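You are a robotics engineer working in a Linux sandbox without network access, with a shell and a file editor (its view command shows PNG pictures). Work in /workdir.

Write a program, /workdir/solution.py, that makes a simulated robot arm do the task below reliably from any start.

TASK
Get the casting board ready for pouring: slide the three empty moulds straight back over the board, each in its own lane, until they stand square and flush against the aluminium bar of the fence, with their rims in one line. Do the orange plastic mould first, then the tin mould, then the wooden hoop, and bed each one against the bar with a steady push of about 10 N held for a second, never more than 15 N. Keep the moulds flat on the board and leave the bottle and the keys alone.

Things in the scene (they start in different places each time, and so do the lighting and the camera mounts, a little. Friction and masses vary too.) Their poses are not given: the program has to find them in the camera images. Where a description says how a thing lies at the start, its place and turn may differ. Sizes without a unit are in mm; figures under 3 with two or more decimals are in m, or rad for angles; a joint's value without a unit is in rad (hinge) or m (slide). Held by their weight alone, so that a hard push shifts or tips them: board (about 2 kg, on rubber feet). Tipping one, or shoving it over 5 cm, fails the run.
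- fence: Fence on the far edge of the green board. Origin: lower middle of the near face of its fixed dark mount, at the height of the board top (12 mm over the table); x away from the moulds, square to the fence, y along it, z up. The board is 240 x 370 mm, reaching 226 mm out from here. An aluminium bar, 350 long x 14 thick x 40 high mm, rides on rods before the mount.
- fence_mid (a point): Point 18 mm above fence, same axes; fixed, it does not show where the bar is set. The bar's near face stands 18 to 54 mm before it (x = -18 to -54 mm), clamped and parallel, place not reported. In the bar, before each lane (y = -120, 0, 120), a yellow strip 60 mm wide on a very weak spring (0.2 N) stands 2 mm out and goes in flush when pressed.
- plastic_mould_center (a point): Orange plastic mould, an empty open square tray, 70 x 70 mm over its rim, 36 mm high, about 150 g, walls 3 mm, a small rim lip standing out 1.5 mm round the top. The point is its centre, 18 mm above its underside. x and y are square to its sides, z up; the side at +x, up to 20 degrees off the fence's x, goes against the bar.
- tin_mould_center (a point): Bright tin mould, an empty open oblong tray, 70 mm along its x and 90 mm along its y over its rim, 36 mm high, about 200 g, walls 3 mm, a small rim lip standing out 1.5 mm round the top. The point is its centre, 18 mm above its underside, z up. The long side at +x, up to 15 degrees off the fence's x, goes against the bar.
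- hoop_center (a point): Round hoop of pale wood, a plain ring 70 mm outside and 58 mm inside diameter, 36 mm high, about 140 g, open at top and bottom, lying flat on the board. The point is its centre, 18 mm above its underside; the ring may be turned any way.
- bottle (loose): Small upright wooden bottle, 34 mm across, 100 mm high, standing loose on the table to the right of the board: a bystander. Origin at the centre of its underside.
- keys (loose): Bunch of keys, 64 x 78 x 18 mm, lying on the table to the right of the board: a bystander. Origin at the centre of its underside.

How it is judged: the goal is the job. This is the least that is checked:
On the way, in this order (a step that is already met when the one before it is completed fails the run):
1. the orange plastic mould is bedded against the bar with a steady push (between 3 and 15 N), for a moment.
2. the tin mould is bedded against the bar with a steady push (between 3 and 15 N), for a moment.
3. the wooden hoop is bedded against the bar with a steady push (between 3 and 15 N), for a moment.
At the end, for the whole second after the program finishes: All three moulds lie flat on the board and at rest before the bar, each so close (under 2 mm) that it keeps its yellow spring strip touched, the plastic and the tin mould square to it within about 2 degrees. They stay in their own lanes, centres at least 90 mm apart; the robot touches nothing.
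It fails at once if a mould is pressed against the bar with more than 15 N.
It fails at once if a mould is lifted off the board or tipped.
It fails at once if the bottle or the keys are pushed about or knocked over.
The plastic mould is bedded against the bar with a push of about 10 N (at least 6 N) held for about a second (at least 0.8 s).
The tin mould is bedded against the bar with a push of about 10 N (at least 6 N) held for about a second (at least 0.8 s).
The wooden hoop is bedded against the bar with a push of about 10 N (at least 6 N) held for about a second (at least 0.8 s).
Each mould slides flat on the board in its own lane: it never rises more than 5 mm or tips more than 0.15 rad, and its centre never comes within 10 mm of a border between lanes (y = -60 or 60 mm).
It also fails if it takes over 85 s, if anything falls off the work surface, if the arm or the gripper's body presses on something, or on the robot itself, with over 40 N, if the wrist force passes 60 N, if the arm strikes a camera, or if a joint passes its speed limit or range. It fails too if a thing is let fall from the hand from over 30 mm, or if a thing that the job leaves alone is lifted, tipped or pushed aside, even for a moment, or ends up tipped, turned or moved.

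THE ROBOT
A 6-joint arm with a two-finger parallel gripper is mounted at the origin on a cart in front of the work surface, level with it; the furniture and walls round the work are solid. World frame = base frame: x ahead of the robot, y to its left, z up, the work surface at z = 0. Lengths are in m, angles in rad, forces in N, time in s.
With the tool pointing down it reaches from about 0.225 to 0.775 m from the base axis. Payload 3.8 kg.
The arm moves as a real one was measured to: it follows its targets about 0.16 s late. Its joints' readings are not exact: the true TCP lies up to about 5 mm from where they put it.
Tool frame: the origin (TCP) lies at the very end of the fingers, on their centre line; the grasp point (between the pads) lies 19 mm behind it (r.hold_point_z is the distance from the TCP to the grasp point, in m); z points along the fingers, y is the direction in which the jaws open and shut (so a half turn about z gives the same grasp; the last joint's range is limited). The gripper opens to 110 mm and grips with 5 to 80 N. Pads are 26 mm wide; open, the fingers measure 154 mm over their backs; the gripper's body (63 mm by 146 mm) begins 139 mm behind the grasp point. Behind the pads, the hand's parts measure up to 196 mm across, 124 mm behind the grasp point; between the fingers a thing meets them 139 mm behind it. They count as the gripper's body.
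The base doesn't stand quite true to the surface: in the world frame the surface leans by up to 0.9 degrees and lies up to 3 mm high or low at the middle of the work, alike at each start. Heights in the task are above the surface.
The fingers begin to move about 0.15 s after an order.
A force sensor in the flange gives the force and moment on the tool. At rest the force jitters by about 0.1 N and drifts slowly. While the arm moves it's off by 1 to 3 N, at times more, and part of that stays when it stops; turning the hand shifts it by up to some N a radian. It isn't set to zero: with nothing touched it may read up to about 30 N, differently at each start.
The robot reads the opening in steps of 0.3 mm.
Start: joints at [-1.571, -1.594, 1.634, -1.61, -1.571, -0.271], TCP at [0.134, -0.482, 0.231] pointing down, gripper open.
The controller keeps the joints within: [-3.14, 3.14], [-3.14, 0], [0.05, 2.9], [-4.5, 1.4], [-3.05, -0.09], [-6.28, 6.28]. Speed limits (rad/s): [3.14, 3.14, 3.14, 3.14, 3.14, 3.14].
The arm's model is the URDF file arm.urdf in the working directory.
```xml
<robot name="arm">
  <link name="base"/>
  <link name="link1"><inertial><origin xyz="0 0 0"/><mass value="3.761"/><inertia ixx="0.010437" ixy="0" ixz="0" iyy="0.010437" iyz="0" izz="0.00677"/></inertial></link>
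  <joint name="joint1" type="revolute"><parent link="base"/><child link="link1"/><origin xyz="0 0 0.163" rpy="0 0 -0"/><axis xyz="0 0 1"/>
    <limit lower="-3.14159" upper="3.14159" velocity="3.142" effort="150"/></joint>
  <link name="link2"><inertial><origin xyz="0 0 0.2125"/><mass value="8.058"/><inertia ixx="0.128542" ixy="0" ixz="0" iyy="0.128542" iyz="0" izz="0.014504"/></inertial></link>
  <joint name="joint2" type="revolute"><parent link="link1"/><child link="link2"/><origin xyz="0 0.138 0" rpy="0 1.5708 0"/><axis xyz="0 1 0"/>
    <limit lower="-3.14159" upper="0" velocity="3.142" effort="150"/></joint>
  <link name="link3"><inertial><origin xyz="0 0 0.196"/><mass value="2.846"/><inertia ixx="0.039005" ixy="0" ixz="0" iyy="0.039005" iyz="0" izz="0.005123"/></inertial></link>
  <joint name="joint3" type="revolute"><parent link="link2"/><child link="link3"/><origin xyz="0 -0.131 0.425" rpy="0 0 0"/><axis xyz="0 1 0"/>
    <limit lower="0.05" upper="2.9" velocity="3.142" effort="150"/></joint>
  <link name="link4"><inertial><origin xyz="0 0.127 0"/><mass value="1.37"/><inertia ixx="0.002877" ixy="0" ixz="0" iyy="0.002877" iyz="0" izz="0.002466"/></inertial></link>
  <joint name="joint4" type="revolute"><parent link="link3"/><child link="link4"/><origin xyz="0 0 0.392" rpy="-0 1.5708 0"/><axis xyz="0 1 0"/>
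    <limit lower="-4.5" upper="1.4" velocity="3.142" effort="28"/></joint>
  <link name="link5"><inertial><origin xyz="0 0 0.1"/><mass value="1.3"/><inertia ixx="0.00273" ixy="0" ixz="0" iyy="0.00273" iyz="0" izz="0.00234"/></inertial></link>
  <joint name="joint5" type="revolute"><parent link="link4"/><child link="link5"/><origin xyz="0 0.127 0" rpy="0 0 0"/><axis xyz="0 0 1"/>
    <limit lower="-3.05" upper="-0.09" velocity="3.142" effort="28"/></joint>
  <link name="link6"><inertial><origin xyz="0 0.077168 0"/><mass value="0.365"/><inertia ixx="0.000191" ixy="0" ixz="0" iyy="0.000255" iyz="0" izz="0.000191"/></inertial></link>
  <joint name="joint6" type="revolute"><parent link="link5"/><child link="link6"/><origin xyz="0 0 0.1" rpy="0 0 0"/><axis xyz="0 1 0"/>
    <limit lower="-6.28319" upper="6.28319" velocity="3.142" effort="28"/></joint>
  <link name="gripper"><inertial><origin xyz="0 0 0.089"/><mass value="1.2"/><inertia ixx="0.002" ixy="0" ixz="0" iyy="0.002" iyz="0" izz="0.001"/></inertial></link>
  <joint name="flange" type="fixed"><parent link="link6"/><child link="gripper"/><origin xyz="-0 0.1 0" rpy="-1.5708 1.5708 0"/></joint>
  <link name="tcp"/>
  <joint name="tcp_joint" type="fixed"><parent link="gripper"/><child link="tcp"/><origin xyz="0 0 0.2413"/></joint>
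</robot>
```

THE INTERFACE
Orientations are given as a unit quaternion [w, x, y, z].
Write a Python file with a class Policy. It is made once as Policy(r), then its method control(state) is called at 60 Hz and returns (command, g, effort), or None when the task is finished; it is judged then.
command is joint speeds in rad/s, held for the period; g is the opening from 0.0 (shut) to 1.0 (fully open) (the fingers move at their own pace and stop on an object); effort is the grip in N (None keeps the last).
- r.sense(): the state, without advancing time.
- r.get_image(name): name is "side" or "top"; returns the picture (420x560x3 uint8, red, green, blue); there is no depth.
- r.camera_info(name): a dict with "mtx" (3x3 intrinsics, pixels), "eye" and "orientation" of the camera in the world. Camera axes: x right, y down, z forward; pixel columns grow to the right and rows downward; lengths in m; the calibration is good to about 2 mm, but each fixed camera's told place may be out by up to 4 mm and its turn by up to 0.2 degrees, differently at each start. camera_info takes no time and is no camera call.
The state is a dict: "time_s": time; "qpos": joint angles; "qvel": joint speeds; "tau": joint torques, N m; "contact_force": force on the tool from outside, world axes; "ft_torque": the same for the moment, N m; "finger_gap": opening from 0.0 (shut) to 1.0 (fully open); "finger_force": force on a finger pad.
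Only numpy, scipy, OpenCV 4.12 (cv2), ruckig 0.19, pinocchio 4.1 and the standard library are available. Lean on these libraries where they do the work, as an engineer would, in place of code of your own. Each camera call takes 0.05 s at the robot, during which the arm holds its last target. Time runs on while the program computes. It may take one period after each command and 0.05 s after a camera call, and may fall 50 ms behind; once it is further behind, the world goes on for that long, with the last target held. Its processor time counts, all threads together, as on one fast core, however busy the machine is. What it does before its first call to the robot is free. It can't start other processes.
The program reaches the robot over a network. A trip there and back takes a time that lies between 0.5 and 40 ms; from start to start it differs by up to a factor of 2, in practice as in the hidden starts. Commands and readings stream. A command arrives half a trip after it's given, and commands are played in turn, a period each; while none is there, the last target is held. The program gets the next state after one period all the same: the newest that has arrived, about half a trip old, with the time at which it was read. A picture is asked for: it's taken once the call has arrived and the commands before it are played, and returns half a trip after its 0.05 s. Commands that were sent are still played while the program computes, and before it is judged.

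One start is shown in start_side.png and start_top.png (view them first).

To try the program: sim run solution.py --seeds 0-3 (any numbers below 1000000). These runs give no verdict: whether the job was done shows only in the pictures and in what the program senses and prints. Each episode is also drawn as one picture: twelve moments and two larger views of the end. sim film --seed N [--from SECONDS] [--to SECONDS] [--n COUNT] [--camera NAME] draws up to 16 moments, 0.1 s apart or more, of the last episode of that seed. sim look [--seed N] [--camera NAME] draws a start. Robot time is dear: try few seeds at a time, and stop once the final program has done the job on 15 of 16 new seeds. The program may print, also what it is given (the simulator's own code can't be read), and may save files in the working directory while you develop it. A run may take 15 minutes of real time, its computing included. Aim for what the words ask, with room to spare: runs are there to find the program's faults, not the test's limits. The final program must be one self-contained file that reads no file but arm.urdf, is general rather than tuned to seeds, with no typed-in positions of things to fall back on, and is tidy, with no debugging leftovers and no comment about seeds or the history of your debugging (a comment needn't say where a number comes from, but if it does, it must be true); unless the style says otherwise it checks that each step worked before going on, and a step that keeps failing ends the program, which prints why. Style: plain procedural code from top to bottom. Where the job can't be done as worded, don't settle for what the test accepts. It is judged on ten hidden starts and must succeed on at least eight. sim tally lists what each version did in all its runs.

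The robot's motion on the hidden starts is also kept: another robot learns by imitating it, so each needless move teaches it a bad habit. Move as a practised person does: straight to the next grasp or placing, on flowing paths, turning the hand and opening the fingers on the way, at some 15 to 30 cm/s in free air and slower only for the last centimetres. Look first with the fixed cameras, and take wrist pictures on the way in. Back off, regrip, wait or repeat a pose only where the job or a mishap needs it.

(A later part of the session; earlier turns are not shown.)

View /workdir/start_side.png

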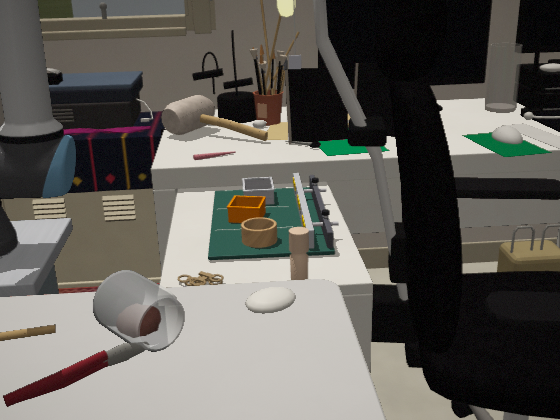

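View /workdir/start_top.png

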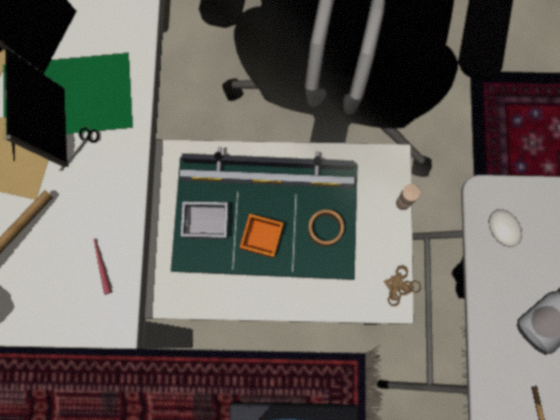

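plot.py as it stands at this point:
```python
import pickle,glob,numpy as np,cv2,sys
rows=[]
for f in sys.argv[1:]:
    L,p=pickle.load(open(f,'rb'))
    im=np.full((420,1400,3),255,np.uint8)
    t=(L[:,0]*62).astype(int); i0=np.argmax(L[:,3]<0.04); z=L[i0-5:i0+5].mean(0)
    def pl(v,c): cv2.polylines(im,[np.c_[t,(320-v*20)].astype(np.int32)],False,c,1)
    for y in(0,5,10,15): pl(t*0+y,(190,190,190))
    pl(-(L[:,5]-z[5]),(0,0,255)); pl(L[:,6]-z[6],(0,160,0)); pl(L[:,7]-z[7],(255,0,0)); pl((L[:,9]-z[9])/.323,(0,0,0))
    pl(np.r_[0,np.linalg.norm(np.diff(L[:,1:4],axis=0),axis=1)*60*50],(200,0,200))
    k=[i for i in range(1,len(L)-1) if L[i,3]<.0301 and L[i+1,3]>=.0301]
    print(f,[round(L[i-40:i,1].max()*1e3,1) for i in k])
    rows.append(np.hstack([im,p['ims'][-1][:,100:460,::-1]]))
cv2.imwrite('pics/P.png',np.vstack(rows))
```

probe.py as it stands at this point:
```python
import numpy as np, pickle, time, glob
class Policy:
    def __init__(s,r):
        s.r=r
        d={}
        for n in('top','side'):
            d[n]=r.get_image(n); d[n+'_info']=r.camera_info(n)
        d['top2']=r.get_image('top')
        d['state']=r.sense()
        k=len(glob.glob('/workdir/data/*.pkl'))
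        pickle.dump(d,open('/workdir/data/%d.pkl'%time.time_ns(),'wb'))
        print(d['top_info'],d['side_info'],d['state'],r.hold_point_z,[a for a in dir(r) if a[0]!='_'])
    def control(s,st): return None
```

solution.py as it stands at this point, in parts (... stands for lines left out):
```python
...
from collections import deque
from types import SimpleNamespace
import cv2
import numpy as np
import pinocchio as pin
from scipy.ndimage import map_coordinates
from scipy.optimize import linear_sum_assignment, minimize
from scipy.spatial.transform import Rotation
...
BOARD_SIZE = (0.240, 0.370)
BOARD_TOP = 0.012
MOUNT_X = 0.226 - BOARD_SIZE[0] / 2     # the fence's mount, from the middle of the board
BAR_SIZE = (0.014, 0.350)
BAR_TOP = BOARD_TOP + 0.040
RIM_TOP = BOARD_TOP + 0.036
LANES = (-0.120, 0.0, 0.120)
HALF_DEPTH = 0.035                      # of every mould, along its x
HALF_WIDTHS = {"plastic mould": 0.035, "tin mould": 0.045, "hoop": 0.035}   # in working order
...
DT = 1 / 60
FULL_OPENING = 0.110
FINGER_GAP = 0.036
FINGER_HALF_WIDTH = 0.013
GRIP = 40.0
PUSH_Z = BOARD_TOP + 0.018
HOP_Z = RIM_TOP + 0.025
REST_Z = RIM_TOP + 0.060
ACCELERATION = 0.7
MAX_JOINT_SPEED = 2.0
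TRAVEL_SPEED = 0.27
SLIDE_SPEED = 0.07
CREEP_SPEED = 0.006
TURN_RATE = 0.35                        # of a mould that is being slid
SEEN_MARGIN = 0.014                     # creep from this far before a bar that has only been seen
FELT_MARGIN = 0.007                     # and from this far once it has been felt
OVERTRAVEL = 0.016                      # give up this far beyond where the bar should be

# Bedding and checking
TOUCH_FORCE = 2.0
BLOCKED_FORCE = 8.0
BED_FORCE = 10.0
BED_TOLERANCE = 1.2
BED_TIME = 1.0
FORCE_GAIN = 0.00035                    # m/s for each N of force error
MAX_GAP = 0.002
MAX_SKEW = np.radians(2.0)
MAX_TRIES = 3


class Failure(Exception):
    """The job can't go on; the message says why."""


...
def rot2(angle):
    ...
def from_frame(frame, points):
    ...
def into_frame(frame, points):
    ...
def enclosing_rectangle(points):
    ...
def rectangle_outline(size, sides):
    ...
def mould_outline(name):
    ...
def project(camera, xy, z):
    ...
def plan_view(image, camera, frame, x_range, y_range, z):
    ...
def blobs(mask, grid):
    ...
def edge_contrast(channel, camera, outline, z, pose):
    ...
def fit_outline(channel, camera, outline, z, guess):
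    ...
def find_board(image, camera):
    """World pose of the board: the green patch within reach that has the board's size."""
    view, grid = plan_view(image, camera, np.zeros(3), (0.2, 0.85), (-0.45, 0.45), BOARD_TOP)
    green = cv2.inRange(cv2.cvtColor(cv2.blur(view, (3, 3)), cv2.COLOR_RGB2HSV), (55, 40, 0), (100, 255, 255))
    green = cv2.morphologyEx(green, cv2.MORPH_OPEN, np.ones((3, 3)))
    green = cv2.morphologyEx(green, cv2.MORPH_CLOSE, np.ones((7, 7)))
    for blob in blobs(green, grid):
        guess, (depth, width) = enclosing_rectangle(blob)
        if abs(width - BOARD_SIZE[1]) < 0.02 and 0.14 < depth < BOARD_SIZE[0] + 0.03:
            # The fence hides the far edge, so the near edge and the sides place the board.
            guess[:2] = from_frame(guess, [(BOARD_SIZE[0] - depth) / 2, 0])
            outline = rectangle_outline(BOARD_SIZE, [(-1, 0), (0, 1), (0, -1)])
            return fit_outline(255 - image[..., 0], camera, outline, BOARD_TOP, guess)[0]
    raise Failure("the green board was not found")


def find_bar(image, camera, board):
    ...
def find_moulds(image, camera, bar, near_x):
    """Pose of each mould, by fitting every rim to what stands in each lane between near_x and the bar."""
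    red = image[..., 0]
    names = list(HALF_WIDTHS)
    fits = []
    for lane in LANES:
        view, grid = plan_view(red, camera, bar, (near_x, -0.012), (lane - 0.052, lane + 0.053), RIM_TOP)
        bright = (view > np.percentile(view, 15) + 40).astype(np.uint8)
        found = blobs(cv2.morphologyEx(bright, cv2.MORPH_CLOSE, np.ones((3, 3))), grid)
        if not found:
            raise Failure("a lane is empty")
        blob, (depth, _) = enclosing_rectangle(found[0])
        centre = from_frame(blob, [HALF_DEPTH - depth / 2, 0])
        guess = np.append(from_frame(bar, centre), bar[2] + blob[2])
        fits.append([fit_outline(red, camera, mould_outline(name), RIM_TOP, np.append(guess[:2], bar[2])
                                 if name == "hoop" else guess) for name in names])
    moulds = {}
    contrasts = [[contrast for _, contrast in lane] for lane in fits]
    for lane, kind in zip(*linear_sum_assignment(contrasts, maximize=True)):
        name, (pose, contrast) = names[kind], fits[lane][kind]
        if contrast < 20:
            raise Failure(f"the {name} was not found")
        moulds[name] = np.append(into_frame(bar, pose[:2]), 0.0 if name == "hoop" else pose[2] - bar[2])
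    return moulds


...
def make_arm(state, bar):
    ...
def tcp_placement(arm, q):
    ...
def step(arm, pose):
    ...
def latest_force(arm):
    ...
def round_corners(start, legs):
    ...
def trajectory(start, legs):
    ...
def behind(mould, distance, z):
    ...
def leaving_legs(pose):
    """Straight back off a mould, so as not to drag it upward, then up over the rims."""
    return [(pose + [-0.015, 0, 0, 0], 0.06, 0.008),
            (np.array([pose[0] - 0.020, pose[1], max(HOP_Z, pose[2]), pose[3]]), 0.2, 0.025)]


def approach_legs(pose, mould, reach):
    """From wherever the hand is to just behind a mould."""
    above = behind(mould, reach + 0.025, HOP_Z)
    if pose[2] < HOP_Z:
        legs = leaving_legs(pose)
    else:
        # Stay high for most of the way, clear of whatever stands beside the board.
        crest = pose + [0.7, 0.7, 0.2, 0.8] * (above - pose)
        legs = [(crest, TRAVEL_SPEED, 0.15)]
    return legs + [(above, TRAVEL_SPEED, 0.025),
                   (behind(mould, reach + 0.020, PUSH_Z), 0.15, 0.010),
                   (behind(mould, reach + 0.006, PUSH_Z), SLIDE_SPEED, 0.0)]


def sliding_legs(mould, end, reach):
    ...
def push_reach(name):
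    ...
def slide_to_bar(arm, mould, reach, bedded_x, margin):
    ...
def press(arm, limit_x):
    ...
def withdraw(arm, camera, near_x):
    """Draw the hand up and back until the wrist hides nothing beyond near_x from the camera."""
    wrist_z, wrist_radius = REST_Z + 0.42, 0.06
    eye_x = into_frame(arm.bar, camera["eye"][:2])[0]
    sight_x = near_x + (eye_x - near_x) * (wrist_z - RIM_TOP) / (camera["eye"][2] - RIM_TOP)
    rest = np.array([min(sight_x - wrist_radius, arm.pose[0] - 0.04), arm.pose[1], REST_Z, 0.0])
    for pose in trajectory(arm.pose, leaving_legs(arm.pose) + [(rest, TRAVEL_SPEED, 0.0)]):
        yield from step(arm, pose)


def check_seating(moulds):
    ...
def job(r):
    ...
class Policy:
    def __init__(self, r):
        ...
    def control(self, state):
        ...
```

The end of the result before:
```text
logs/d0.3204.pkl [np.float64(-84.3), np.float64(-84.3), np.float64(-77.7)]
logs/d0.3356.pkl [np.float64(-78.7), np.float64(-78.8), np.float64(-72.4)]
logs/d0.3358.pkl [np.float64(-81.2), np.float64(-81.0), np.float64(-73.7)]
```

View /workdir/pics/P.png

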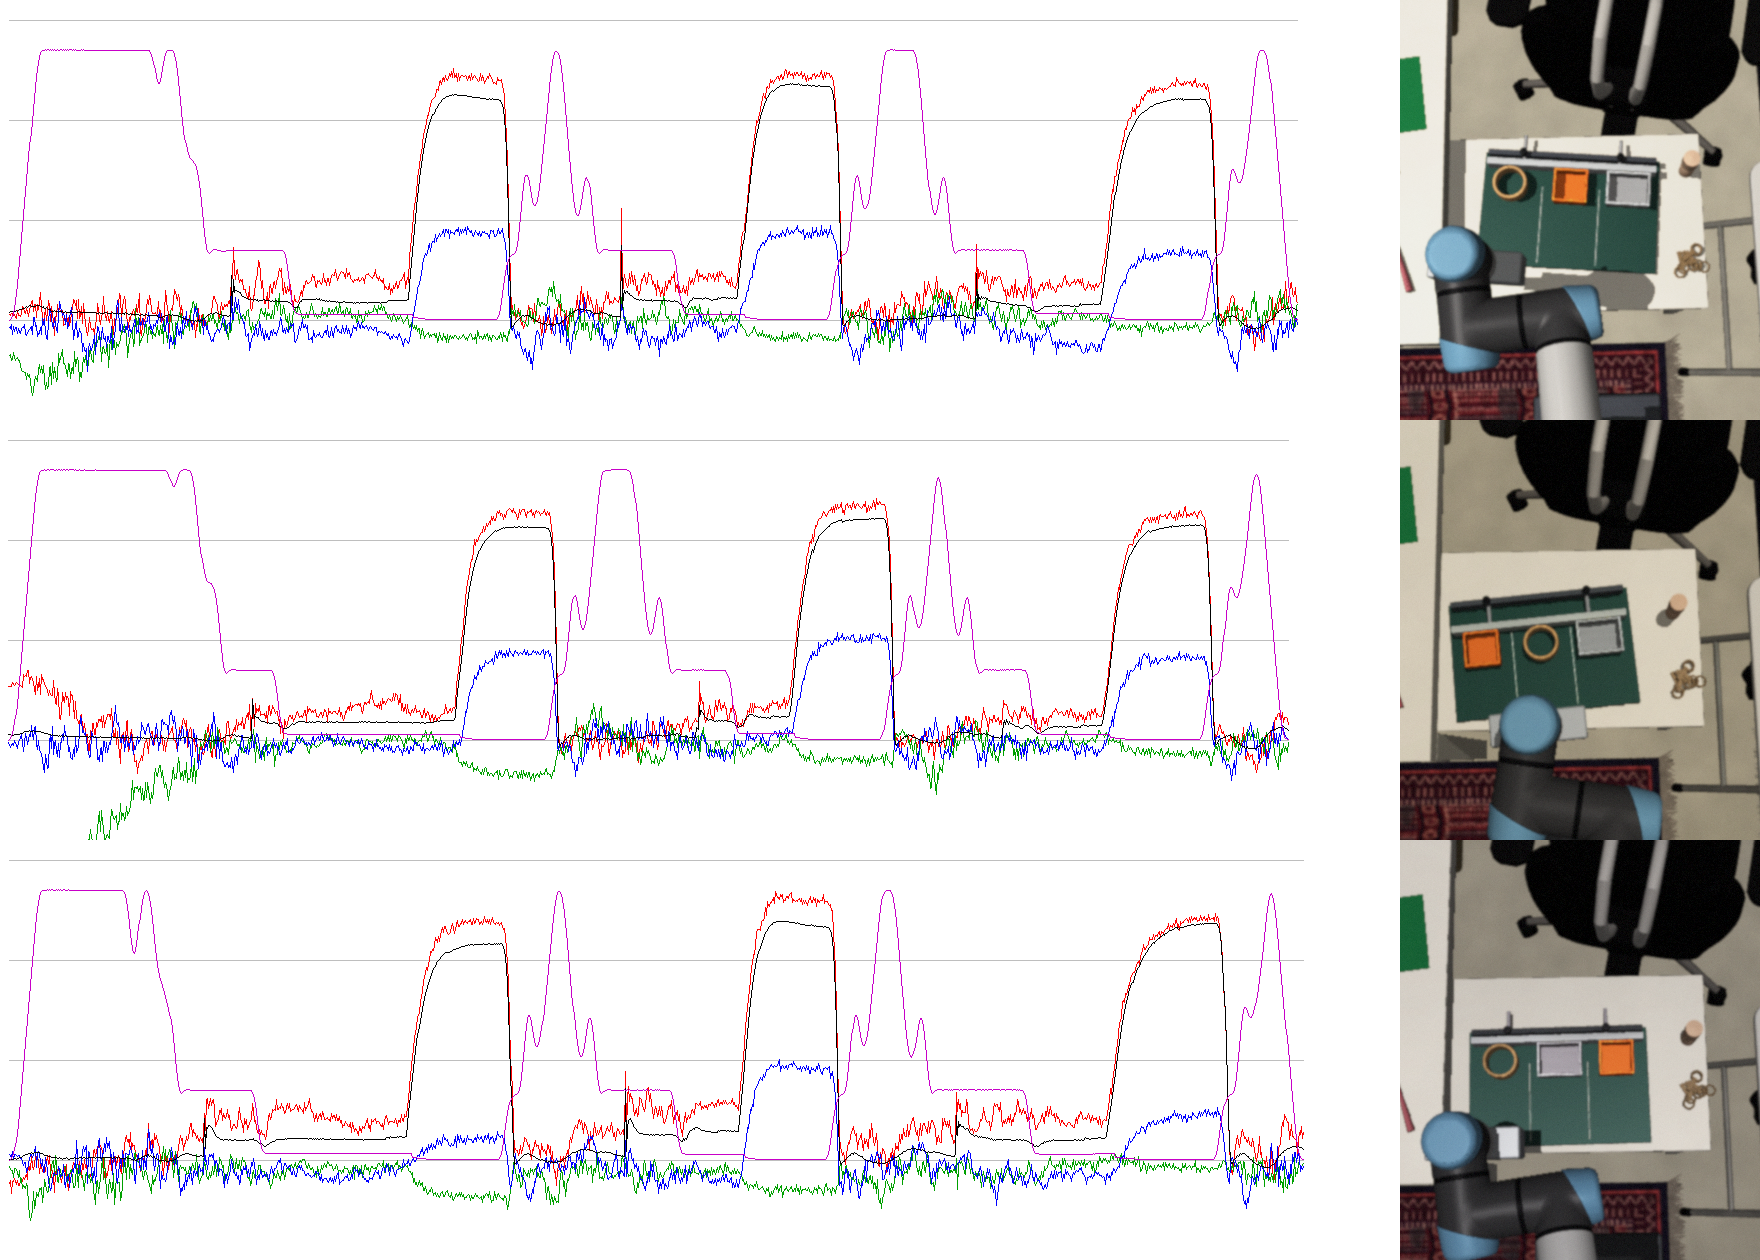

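```bash
cd /workdir; python3 - <<'E'
s=open('solution.py').read()
def rep(a,b):
    global s
    assert s.count(a)==1,a
    s=s.replace(a,b)
rep('''        centre = from_frame(blob, [HALF_DEPTH - depth / 2, 0])
        guess = np.append(from_frame(bar, centre), bar[2] + blob[2])
        fits.append([fit_outline(red, camera, mould_outline(name), RIM_TOP, np.append(guess[:2], bar[2])
                                 if name == "hoop" else guess) for name in names])
''','''        centre = from_frame(bar, from_frame(blob, [HALF_DEPTH - depth / 2, 0]))
        guesses = [np.append(centre, bar[2] if name == "hoop" else bar[2] + blob[2]) for name in names]
        fits.append([fit_outline(red, camera, mould_outline(name), RIM_TOP, guess)
                     for name, guess in zip(names, guesses)])
''')
rep('REST_Z + 0.42, 0.06','REST_Z + 0.39, 0.045')
rep('pose[3]]), 0.2, 0.025)]','pose[3]]), HOP_SPEED, 0.025)]')
rep('PUSH_Z), 0.15, 0.010)','PUSH_Z), HOP_SPEED, 0.010)')
rep('SLIDE_SPEED = 0.07','HOP_SPEED = 0.12                        # up and down beside a mould\nSLIDE_SPEED = 0.07')
rep('[0.7, 0.7, 0.2, 0.8]','[0.6, 0.6, 0.15, 0.7]')
open('solution.py','w').write(s)
E
sim run probe.py --seeds 100-119 >/dev/null
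cat > t2.py <<'E'
from solution import *
import pickle,glob
rng=np.random.default_rng(0); W=[]
def see(im,c):
    b=find_board(im,c); bar=find_bar(im,c,b)
    m=find_moulds(im,c,bar,into_frame(bar,b[:2])[0]-.115); return np.array([bar]+[m[k] for k in HALF_WIDTHS])
for f in sorted(glob.glob('data/*.pkl')):
    d=pickle.load(open(f,'rb')); c=d['top_info']; im=d['top']
    ref=see(im,c); out=[]
    for g in(0.6,0.75,1.2,1.4):
        im2=np.clip(im*g*rng.uniform(.88,1.12,3)+rng.normal(0,2,im.shape),0,255).astype(np.uint8)
        try: out.append(float((np.abs(see(im2,c)-ref)*[1e3,1e3,57.3]).max().round(1)))
        except Failure as e: out.append(str(e))
    print((ref*[1e3,1e3,57.3]).round().astype(int).tolist(),out)
E
python3 t2.py
cat > fault.py <<'E'

_slide = slide_to_bar; _press = press; N = [0, 0]
def slide_to_bar(arm, mould, reach, bedded_x, margin):
    N[0] += 1
    global OVERTRAVEL
    OVERTRAVEL = -0.008 if N[0] == 1 else 0.016
    return (yield from _slide(arm, mould, reach, bedded_x, margin))
_check = check_seating
def check_seating(m):
    f = _check(m); N[1] += 1
    return {'tin mould': 'injected'} if N[1] == 1 else f
E
cat solution.py fault.py devtail.py > dev.py; rm logs/d*; sim run dev.py --seeds 5; sed -i 's/\*62/*38/' plot.py; python3 plot.py logs/d*
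```

View /workdir/pics/P.png

```text
[[578, 100, 5], [-91, 119, -4], [-90, -117, 1], [-81, -5, 0]] [0.1, 0.1, 0.1, 0.5]
[[597, 74, 1], [-120, -118, -11], [-108, -3, 0], [-133, 120, 0]] [0.2, 0.1, 0.2, 0.6]
[[668, 42, -5], [-124, 3, -15], [-117, -117, -9], [-110, 124, 0]] [0.1, 0.1, 0.1, 0.6]
[[642, 29, -6], [-92, 4, 8], [-81, 124, -12], [-79, -124, 0]] [0.2, 0.1, 0.1, 0.2]
[[672, 62, -5], [-101, 118, -11], [-108, -117, 0], [-90, 0, 0]] [0.2, 0.3, 0.3, 0.3]
[[572, 83, -3], [-104, 5, -16], [-104, 119, -7], [-88, -115, 0]] ['the green board was not found', 0.1, 0.1, 0.1]
[[633, 49, -1], [-106, -3, -6], [-133, -115, 9], [-93, 121, 0]] [0.1, 0.1, 0.1, 0.0]
[[666, 51, -3], [-109, -121, 11], [-88, 0, -6], [-107, 123, 0]] [0.2, 0.1, 0.1, 0.1]
[[581, 81, 3], [-111, 0, -4], [-108, -123, -6], [-81, 119, 0]] [0.2, 'the green board was not found', 0.1, 0.4]
[[651, 61, 3], [-76, 124, 14], [-104, 0, -11], [-104, -116, 0]] [0.1, 0.0, 0.1, 0.6]
[[602, 47, -4], [-97, 4, 12], [-91, -117, -4], [-93, 116, 0]] [0.1, 0.1, 0.1, 0.1]
[[648, 37, -5], [-107, -121, -12], [-127, 125, 0], [-95, 2, 0]] [0.1, 0.1, 0.5, 1.1]
[[674, 82, 4], [-103, 115, 6], [-109, -1, 6], [-119, -115, 0]] [0.0, 0.1, 0.0, 0.6]
[[659, 35, -2], [-81, -2, 3], [-90, -119, -3], [-93, 120, 0]] [0.1, 0.1, 'the green board was not found', 0.1]
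[[600, 35, -5], [-97, -3, 14], [-85, 121, -6], [-99, -119, 0]] [0.2, 0.1, 0.1, 0.6]
[[618, 61, 1], [-85, -125, -5], [-64, -3, 4], [-91, 124, 0]] [0.2, 0.0, 0.1, 0.6]
[[639, 65, -1], [-95, -3, -11], [-67, -122, -11], [-68, 117, 0]] [0.2, 0.2, 0.3, 0.6]
[[658, 70, -4], [-86, 3, -3], [-82, -116, 1], [-96, 122, 0]] [0.2, 'the green board was not found', 0.6, 0.9]
[[669, 67, 0], [-116, -122, 2], [-109, 117, 6], [-99, -2, 0]] [0.1, 0.1, 'the green board was not found', 0.2]
[[607, 63, 3], [-108, 116, 17], [-121, 4, -7], [-126, -123, 0]] ['the green board was not found', 0.1, 0.2, 0.2]
[[593, 79, -2], [-89, 117, 1], [-91, 5, 0], [-86, -122, 0]] [0.1, 0.2, 0.2, 0.3]
[[638, 54, -2], [-118, 116, 13], [-110, 2, 1], [-111, -123, 0]] [0.1, 0.3, 0.3, 0.3]
[[615, 60, 0], [-109, 0, 7], [-110, -118, -6], [-102, 124, 0]] [0.2, 0.1, 0.0, 0.5]
[[602, 84, 2], [-128, -121, 16], [-122, -3, 5], [-101, 115, 0]] [0.2, 0.3, 0.3, 2.5]
[[636, 71, -6], [-106, 3, -8], [-79, -115, 7], [-115, 121, 0]] [0.1, 0.3, 0.3, 0.2]
[[640, 66, 1], [-108, -123, -11], [-101, 125, 3], [-118, 2, 0]] [0.3, 0.1, 0.1, 0.1]
[[581, 78, 2], [-74, -4, 0], [-85, 121, -12], [-87, -123, 0]] [0.1, 0.0, 0.1, 0.1]
[[643, 66, 4], [-119, -124, -3], [-128, -1, -8], [-137, 116, 0]] [1.1, 0.1, 0.6, 0.1]
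[[631, 68, 5], [-88, -115, 2], [-114, 0, -8], [-106, 121, 0]] [0.2, 0.1, 0.1, 'the green board was not found']
[[605, 83, -2], [-116, 117, -4], [-129, -1, -5], [-136, -117, 0]] [0.1, 0.1, 0.1, 0.6]
[[685, 77, -3], [-105, -120, 15], [-111, 115, 7], [-115, 4, 0]] [0.1, 0.2, 0.2, 0.1]
[[612, 81, -4], [-73, 116, -17], [-82, 5, 9], [-96, -118, 0]] [0.2, 0.1, 0.1, 0.3]
seed 5: ran (33.57 s, 0.07 s of it while the program computed)
  peaks (forces smoothed over 0.04 s; joint_speed as a share of its limit): {'wrist_N': 12.47, 'joint_speed': 0.26}
  printed:
    bedding the plastic mould
    the plastic mould needs another try: it did not meet the bar
    bedding the plastic mould
    held 10.1 N for 1.0 s
    bedding the tin mould
    held 9.7 N for 1.0 s
    bedding the hoop
    held 9.8 N for 1.0 s
    plastic mould: gap -1.2 mm, skew 0.2 degrees, at y = 4 mm
    tin mould: gap -0.3 mm, skew 0.1 degrees, at y = 118 mm
    hoop: gap -1.0 mm, skew 0.0 degrees, at y = -114 mm
    the tin mould needs another try: injected
    bedding the tin mould
    held 9.9 N for 1.0 s
    plastic mould: gap -1.2 mm, skew 0.2 degrees, at y = 4 mm
    tin mould: gap -0.4 mm, skew 0.0 degrees, at y = 118 mm
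    hoop: gap -1.1 mm, skew 0.0 degrees, at y = -114 mm
    all three moulds are bedded
seed 5 drawn, picture: /workdir/pics/film_37_5.png
1 run
logs/d0.3115.pkl [np.float64(-91.0), np.float64(-79.7), np.float64(-79.0), np.float64(-72.2), np.float64(-79.2)]
```

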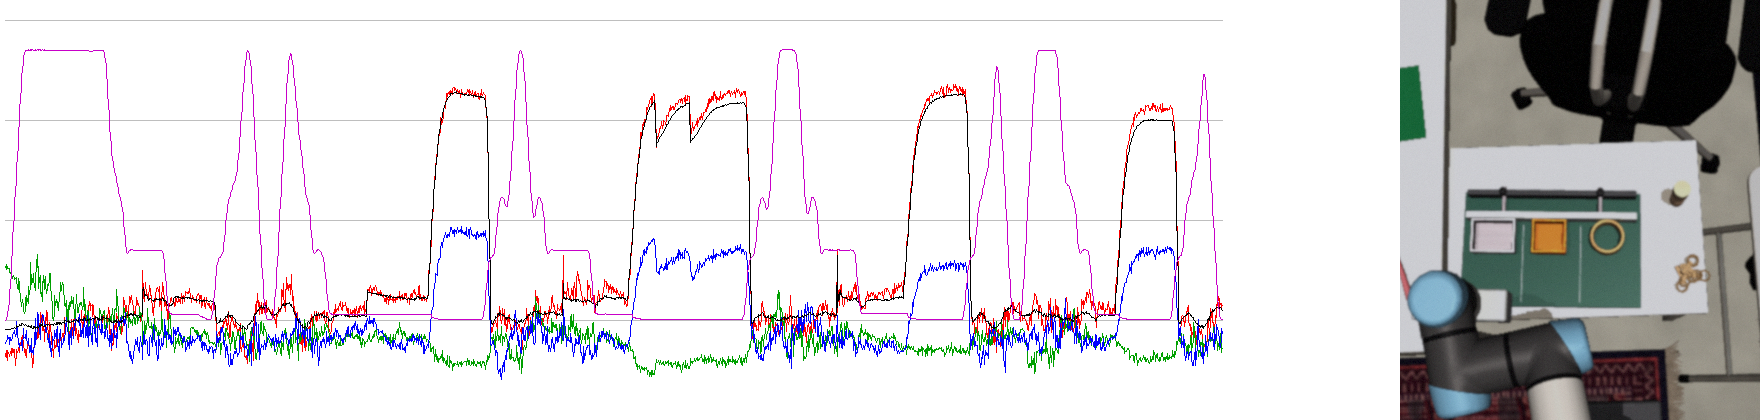

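```bash
cd /workdir; cat > t3.py <<'E'
from solution import *
import pickle,sys
np.set_printoptions(suppress=True,linewidth=200)
L,p=pickle.load(open(sys.argv[1],'rb')); c=p['cam']
b0=find_board(p['ims'][0],c); bar0=find_bar(p['ims'][0],c,b0)
for im in p['ims']:
    o=rectangle_outline(BOARD_SIZE,[(-1,0),(0,1),(0,-1)])
    pts=[]
    # local shift of the fence knobs
    for y in(-.1,.1):
        u,v=project(c,from_frame(b0,[[.115,y]]),.05)[0].astype(int)
        a,b=[x[v-12:v+6,u-15:u+15,1].astype(np.float32) for x in(p['ims'][0],im)]
        w=np.eye(2,3,dtype=np.float32); cv2.findTransformECC(a,b,w,cv2.MOTION_TRANSLATION,(3,100,1e-5),None,1); pts.append((w[:,2]*2).round(2))
    print(pts, (find_bar(im,c,b0)-bar0)*[1e3,1e3,57.3])
for r in L[(L[:,0]>16.3)&(L[:,0]<19)][::3]: print((r*[1,1e3,1e3,1e3,57,1,1,1,1,1,1]).round(2))
E
python3 t3.py logs/d0.3115.pkl
```

```text
[array([ 0., -0.], dtype=float32), array([-0.,  0.], dtype=float32)] [0. 0. 0.]
[array([-0.02, -0.03], dtype=float32), array([ 0.04, -0.02], dtype=float32)] [ 0.03906871 -0.00185012 -0.00007582]
[array([ 0.11, -0.17], dtype=float32), array([ 0.08, -0.28], dtype=float32)] [ 0.82391389 -0.28847455 -0.25398699]
[array([ 0.09, -0.11], dtype=float32), array([ 0.11, -0.27], dtype=float32)] [ 0.83363397 -0.28926657 -0.25429741]
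[ 16.32 -82.03 118.87  30.     0.    -1.34 -11.99  -2.02  -0.65   0.38  -0.28]
[ 16.37 -81.73 118.87  30.     0.    -1.11 -11.75  -2.14  -0.65   0.39  -0.28]
[ 16.42 -81.43 118.87  30.     0.    -1.33 -12.04  -1.93  -0.65   0.38  -0.29]
[ 16.47 -81.13 118.87  30.     0.    -0.83 -11.92  -1.98  -0.67   0.36  -0.27]
[ 16.52 -80.83 118.87  30.     0.    -0.77 -12.16  -1.9   -0.69   0.35  -0.29]
[ 16.57 -80.53 118.87  30.     0.    -2.01 -11.88  -1.67  -0.77   0.78  -0.25]
[ 16.62 -80.23 118.87  30.     0.    -3.56 -12.25  -0.89  -0.81   1.17  -0.23]
[ 16.67 -80.04 118.87  30.     0.    -4.78 -12.32  -0.14  -0.85   1.57  -0.22]
[ 16.72 -79.93 118.87  30.     0.    -6.19 -12.53   0.55  -0.9    2.01  -0.21]
[ 16.77 -79.84 118.87  30.     0.    -7.35 -13.19   1.68  -0.94   2.39  -0.21]
[ 16.82 -79.77 118.87  30.     0.    -8.41 -13.02   1.8   -0.94   2.68  -0.21]
[ 16.87 -79.71 118.87  30.     0.    -9.3  -13.38   2.45  -0.97   2.92  -0.21]
[ 16.92 -79.67 118.87  30.     0.    -9.73 -13.12   2.33  -0.97   3.06  -0.21]
[ 16.97 -79.64 118.87  30.     0.    -9.86 -13.12   2.86  -0.97   3.21  -0.21]
[ 17.02 -79.62 118.87  30.     0.   -10.56 -13.1    2.95  -0.99   3.32  -0.21]
[ 17.07 -79.6  118.87  30.     0.   -10.71 -13.25   3.21  -0.99   3.4   -0.21]
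[ 17.12 -79.59 118.87  30.     0.   -10.95 -13.46   3.15  -1.     3.47  -0.21]
[ 17.17 -79.58 118.87  30.     0.   -10.83 -13.44   3.36  -1.01   3.51  -0.21]
[ 17.22 -79.58 118.87  30.     0.   -11.14 -13.28   3.37  -1.01   3.55  -0.21]
[ 17.27 -79.57 118.87  30.     0.    -8.55 -12.72   2.07  -0.9    2.82  -0.22]
[ 17.32 -79.54 118.87  30.     0.    -9.26 -12.83   1.65  -0.87   2.9   -0.23]
[ 17.37 -79.5  118.87  30.     0.    -9.48 -12.97   1.91  -0.88   2.97  -0.22]
[ 17.42 -79.47 118.87  30.     0.    -9.87 -12.94   1.94  -0.88   3.01  -0.23]
[ 17.47 -79.44 118.87  30.     0.    -9.91 -12.82   1.82  -0.88   3.07  -0.23]
[ 17.52 -79.41 118.87  30.     0.    -9.73 -12.79   1.97  -0.88   3.12  -0.21]
[ 17.57 -79.39 118.87  30.     0.   -10.17 -12.86   1.88  -0.89   3.18  -0.22]
[ 17.62 -79.36 118.87  30.     0.   -10.51 -12.88   2.16  -0.89   3.25  -0.21]
[ 17.67 -79.35 118.87  30.     0.   -10.53 -12.87   2.4   -0.89   3.3   -0.22]
[ 17.72 -79.33 118.87  30.     0.   -10.46 -12.91   2.3   -0.89   3.34  -0.21]
[ 17.77 -79.32 118.87  30.     0.   -10.65 -12.86   2.36  -0.89   3.38  -0.23]
[ 17.82 -79.31 118.87  30.     0.   -10.74 -13.07   2.61  -0.9    3.4   -0.22]
[ 17.87 -79.3  118.87  30.     0.   -10.92 -12.8    2.32  -0.9    3.44  -0.22]
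[ 17.92 -79.29 118.87  30.     0.   -10.83 -13.09   2.71  -0.9    3.47  -0.22]
[ 17.97 -79.28 118.87  30.     0.   -10.97 -13.05   2.39  -0.92   3.46  -0.22]
[ 18.02 -79.28 118.87  30.     0.   -10.88 -13.09   2.8   -0.9    3.5   -0.22]
[ 18.07 -79.27 118.87  30.     0.   -10.95 -13.17   2.71  -0.91   3.52  -0.22]
[ 18.12 -79.26 118.87  30.     0.   -11.11 -13.18   2.68  -0.91   3.52  -0.21]
[ 18.17 -79.26 118.87  30.     0.    -9.53 -12.93   2.05  -0.85   2.95  -0.23]
[ 18.22 -79.23 118.87  30.     0.    -9.63 -12.92   1.33  -0.83   2.93  -0.23]
[ 18.27 -79.2  118.87  30.     0.    -9.53 -12.75   1.54  -0.82   2.97  -0.23]
[ 18.32 -79.17 118.87  30.     0.    -9.71 -12.72   1.82  -0.82   3.01  -0.24]
[ 18.37 -79.14 118.87  30.     0.   -10.01 -12.76   2.11  -0.82   3.06  -0.23]
[ 18.42 -79.12 118.87  30.     0.   -10.02 -12.71   2.25  -0.83   3.11  -0.24]
[ 18.47 -79.09 118.87  30.     0.   -10.09 -12.45   1.96  -0.82   3.17  -0.23]
[ 18.52 -79.07 118.87  30.     0.   -10.3  -12.72   2.14  -0.83   3.22  -0.23]
[ 18.57 -79.05 118.87  30.     0.   -10.38 -12.59   2.39  -0.84   3.25  -0.23]
[ 18.62 -79.04 118.87  30.     0.   -10.55 -12.7    2.42  -0.83   3.31  -0.23]
[ 18.67 -79.02 118.87  30.     0.   -10.81 -12.8    2.37  -0.84   3.35  -0.24]
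[ 18.72 -79.02 118.87  30.     0.   -11.13 -12.67   2.48  -0.84   3.38  -0.24]
[ 18.77 -79.01 118.87  30.     0.   -11.31 -12.61   2.86  -0.84   3.4   -0.24]
[ 18.82 -79.01 118.87  30.     0.   -10.99 -12.73   2.35  -0.85   3.43  -0.24]
[ 18.87 -79.   118.87  30.     0.   -10.79 -12.93   2.51  -0.84   3.46  -0.23]
[ 18.92 -79.   118.87  30.     0.   -10.94 -12.92   2.61  -0.85   3.46  -0.23]
[ 18.97 -78.99 118.87  30.     0.   -11.11 -12.67   2.5   -0.85   3.47  -0.24]
```

```bash
cd /workdir; python3 - <<'E'
s=open('solution.py').read()
def rep(a,b):
    global s
    assert s.count(a)==1,a
    s=s.replace(a,b)
rep('''    green = cv2.inRange(cv2.cvtColor(cv2.blur(view, (3, 3)), cv2.COLOR_RGB2HSV), (55, 40, 0), (100, 255, 255))
    green = cv2.morphologyEx(green, cv2.MORPH_OPEN, np.ones((3, 3)))
''','''    white = np.percentile(view, 85, axis=(0, 1))        # the pale tables give the light's colour
    balanced = cv2.blur(view, (3, 3)) / white
    green = (balanced[..., 1] > 1.2 * balanced[..., 0] + 0.01).astype(np.uint8)
    green = cv2.morphologyEx(green, cv2.MORPH_OPEN, np.ones((3, 3)))
''')
rep('''BED_FORCE = 10.0
BED_TOLERANCE = 1.2
BED_TIME = 1.0
''','''BED_FORCE = 9.5                         # on top of the mould's sliding friction, about 1 N
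BED_TOLERANCE = 2.0
BED_TIME = 1.2
''')
open('solution.py','w').write(s)
E
python3 t2.py | sed 's/.*\]\] //' | paste - - - -
python3 - <<'E'
from solution import *
import pickle,glob
o=[]
for f in sorted(glob.glob('data/*.pkl')):
    d=pickle.load(open(f,'rb')); c=d['top_info']; im=d['top']; b=find_board(im,c)
    v,_=plan_view(im,c,np.zeros(3),(.2,.85),(-.45,.45),.012); w=np.percentile(v,85,axis=(0,1))
    v,_=plan_view(im,c,b,(-.113,-.1),(-.175,.175),.012); v=cv2.blur(v,(3,3))/w
    o.append(float(np.percentile((v[...,1]-.01)/v[...,0],10).round(2)))
print(sorted(o))
E
```

```text
[0.1, 0.1, 0.0, 0.5]	[0.2, 0.1, 0.2, 0.6]	[0.1, 0.0, 0.1, 0.6]	[0.3, 0.1, 0.0, 0.2]
[0.1, 0.1, 0.3, 0.3]	[0.1, 0.1, 0.0, 0.1]	[0.1, 0.1, 0.1, 0.1]	[0.2, 0.1, 0.1, 0.1]
[0.1, 0.1, 0.1, 0.4]	[0.1, 0.0, 0.1, 0.7]	[0.1, 0.1, 0.1, 0.1]	[0.1, 0.2, 0.5, 1.0]
[0.1, 0.1, 0.0, 0.6]	[0.2, 0.1, 0.1, 0.1]	[0.1, 0.1, 0.1, 0.6]	[0.2, 0.0, 0.1, 0.6]
[0.2, 0.2, 0.3, 0.6]	[0.2, 0.1, 0.6, 1.0]	[0.1, 0.1, 0.1, 0.2]	[0.2, 0.2, 0.1, 0.1]
[0.1, 0.2, 0.2, 0.3]	[0.2, 0.2, 0.2, 0.2]	[0.2, 0.1, 0.1, 0.5]	[0.2, 0.3, 0.3, 2.4]
[0.1, 0.3, 0.3, 0.1]	[0.3, 0.1, 0.1, 0.1]	[0.1, 0.1, 0.1, 0.1]	[1.1, 0.1, 0.0, 0.1]
[0.3, 0.1, 0.1, 'the green board was not found']	[0.1, 0.1, 0.1, 0.5]	[0.1, 0.2, 0.1, 0.1]	[0.2, 0.1, 0.1, 0.3]
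[1.31, 1.33, 1.34, 1.35, 1.35, 1.35, 1.36, 1.37, 1.4, 1.42, 1.44, 1.45, 1.45, 1.46, 1.47, 1.52, 1.53, 1.53, 1.54, 1.55, 1.56, 1.56, 1.58, 1.62, 1.63, 1.64, 1.65, 1.65, 1.66, 1.72, 1.76, 1.76]
```

```bash
cd /workdir; sed -i 's/> 1.2 \* balanced/> 1.15 * balanced/' solution.py; python3 t2.py | grep -c "not found"; sim run solution.py --seeds 200-205 | grep -v bedding
```

```text
0
seed 200: ran (23.11 s, 0.11 s of it while the program computed)
  peaks (forces smoothed over 0.04 s; joint_speed as a share of its limit): {'wrist_N': 11.78, 'joint_speed': 0.23}
  printed:
    held 9.5 N for 1.2 s
    held 9.5 N for 1.2 s
    held 9.1 N for 1.2 s
    plastic mould: gap 0.3 mm, skew 0.1 degrees, at y = -1 mm
    tin mould: gap 0.2 mm, skew 0.0 degrees, at y = 120 mm
    hoop: gap 0.1 mm, skew 0.0 degrees, at y = -119 mm
    all three moulds are bedded
seed 201: ran (22.74 s, 0.11 s of it while the program computed)
  peaks (forces smoothed over 0.04 s; joint_speed as a share of its limit): {'wrist_N': 12.07, 'joint_speed': 0.25}
  printed:
    held 9.4 N for 1.2 s
    held 8.7 N for 1.2 s
    held 9.2 N for 1.2 s
    plastic mould: gap 0.1 mm, skew -0.3 degrees, at y = 120 mm
    tin mould: gap -0.3 mm, skew 0.1 degrees, at y = -125 mm
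    hoop: gap -0.5 mm, skew 0.0 degrees, at y = 6 mm
    all three moulds are bedded
seed 202: ran (21.94 s, 0.09 s of it while the program computed)
  peaks (forces smoothed over 0.04 s; joint_speed as a share of its limit): {'wrist_N': 11.86, 'joint_speed': 0.24}
  printed:
    held 9.6 N for 1.2 s
    held 9.3 N for 1.2 s
    held 9.2 N for 1.2 s
    plastic mould: gap 0.8 mm, skew -1.0 degrees, at y = 5 mm
    tin mould: gap 1.0 mm, skew 0.0 degrees, at y = 121 mm
    hoop: gap 0.4 mm, skew 0.0 degrees, at y = -122 mm
    all three moulds are bedded
seed 203: ran (34.33 s, 0.09 s of it while the program computed)
  peaks (forces smoothed over 0.04 s; joint_speed as a share of its limit): {'wrist_N': 11.68, 'joint_speed': 0.21}
  printed:
    held 9.3 N for 1.2 s
    held 9.2 N for 1.2 s
    held 9.1 N for 1.2 s
    plastic mould: gap 6.4 mm, skew -0.8 degrees, at y = -116 mm
    tin mould: gap 0.5 mm, skew 0.0 degrees, at y = 123 mm
    hoop: gap 0.0 mm, skew 0.0 degrees, at y = 10 mm
    the plastic mould needs another try: gap 6.4 mm, skew -0.8 degrees
    held 9.4 N for 1.2 s
    plastic mould: gap 6.7 mm, skew 0.2 degrees, at y = -115 mm
    tin mould: gap 0.6 mm, skew 0.0 degrees, at y = 123 mm
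    hoop: gap 0.5 mm, skew 0.0 degrees, at y = 10 mm
    the plastic mould needs another try: gap 6.7 mm, skew 0.2 degrees
    held 9.5 N for 1.2 s
    plastic mould: gap 6.6 mm, skew 0.7 degrees, at y = -115 mm
    tin mould: gap 0.6 mm, skew -0.3 degrees, at y = 123 mm
    hoop: gap 0.4 mm, skew 0.0 degrees, at y = 10 mm
    stopped: the plastic mould is not bedded after 3 tries: gap 6.6 mm, skew 0.7 degrees
seed 204: ran (22.47 s, 0.07 s of it while the program computed)
  peaks (forces smoothed over 0.04 s; joint_speed as a share of its limit): {'wrist_N': 11.4, 'joint_speed': 0.26}
  printed:
    held 9.0 N for 1.2 s
    held 9.4 N for 1.2 s
    held 8.9 N for 1.2 s
    plastic mould: gap 0.6 mm, skew -0.1 degrees, at y = 116 mm
    tin mould: gap 0.9 mm, skew -0.1 degrees, at y = -124 mm
    hoop: gap 0.4 mm, skew 0.0 degrees, at y = 1 mm
    all three moulds are bedded
seed 205: ran (34.61 s, 0.1 s of it while the program computed)
  peaks (forces smoothed over 0.04 s; joint_speed as a share of its limit): {'wrist_N': 11.33, 'joint_speed': 0.26}
  printed:
    held 9.3 N for 1.2 s
    held 9.4 N for 1.2 s
    held 9.0 N for 1.2 s
    plastic mould: gap 6.5 mm, skew 0.4 degrees, at y = 116 mm
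    tin mould: gap 1.0 mm, skew -0.2 degrees, at y = -115 mm
    hoop: gap 0.4 mm, skew 0.0 degrees, at y = 5 mm
    the plastic mould needs another try: gap 6.5 mm, skew 0.4 degrees
    held 9.3 N for 1.2 s
    plastic mould: gap 6.7 mm, skew 0.7 degrees, at y = 116 mm
    tin mould: gap 1.0 mm, skew 0.3 degrees, at y = -115 mm
    hoop: gap 0.8 mm, skew 0.0 degrees, at y = 6 mm
    the plastic mould needs another try: gap 6.7 mm, skew 0.7 degrees
    held 9.3 N for 1.2 s
    plastic mould: gap 6.7 mm, skew 0.7 degrees, at y = 116 mm
    tin mould: gap 0.8 mm, skew 0.2 degrees, at y = -115 mm
    hoop: gap 0.9 mm, skew 0.0 degrees, at y = 5 mm
    stopped: the plastic mould is not bedded after 3 tries: gap 6.7 mm, skew 0.7 degrees
seed 200 drawn, picture: /workdir/pics/film_43_200.png
seed 201 drawn, picture: /workdir/pics/film_43_201.png
seed 202 drawn, picture: /workdir/pics/film_43_202.png
seed 203 drawn, picture: /workdir/pics/film_43_203.png
seed 204 drawn, picture: /workdir/pics/film_43_204.png
seed 205 drawn, picture: /workdir/pics/film_43_205.png
6 run
```

View /workdir/pics/film_43_203.png

```bash
cd /workdir; sed 's/^MAX_TRIES = 3/MAX_TRIES = 1/' solution.py | cat - devtail.py > dev.py; sim run dev.py --seeds 203 | tail -8; python3 - <<'E'
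from solution import *
import pickle,glob,os
f=max(glob.glob('logs/d*'),key=os.path.getmtime);print(f)
L,p=pickle.load(open(f,'rb'))
cv2.imwrite('pics/Z.png',np.vstack([cv2.resize(i[140:300,160:400,::-1],None,fx=4,fy=4,interpolation=2) for i in p['ims']]))
E
```

View /workdir/pics/Z.png

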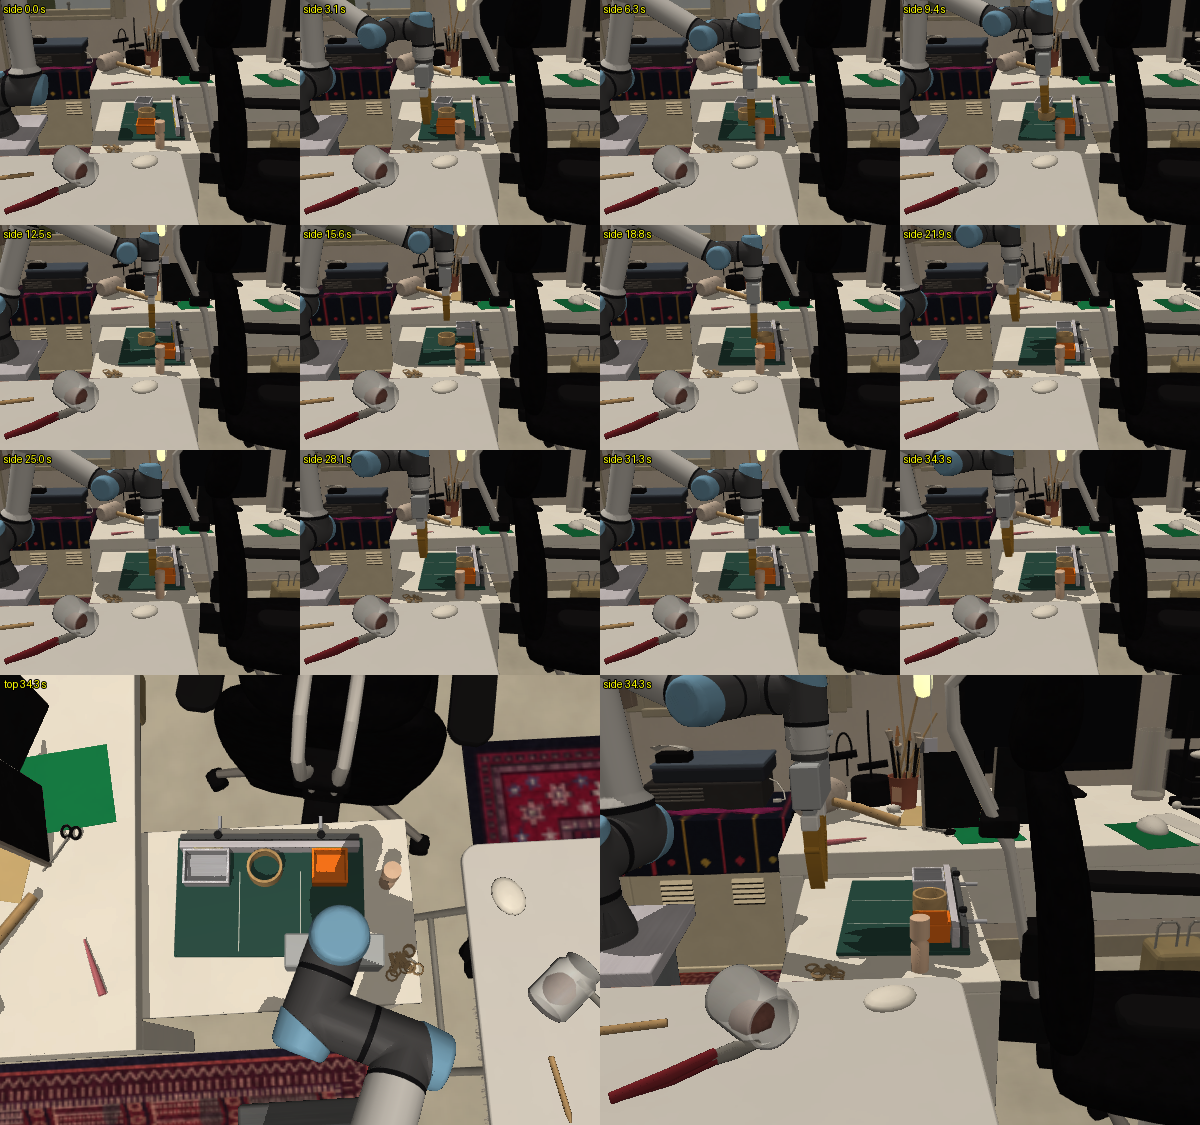

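```text
    bedding the hoop
    held 9.1 N for 1.2 s
    plastic mould: gap 6.4 mm, skew -0.8 degrees, at y = -116 mm
    tin mould: gap 0.5 mm, skew 0.0 degrees, at y = 123 mm
    hoop: gap 0.0 mm, skew 0.0 degrees, at y = 10 mm
    stopped: the plastic mould is not bedded after 1 tries: gap 6.4 mm, skew -0.8 degrees
seed 203 drawn, picture: /workdir/pics/film_44_203.png
1 run
logs/d0.3063.pkl
```

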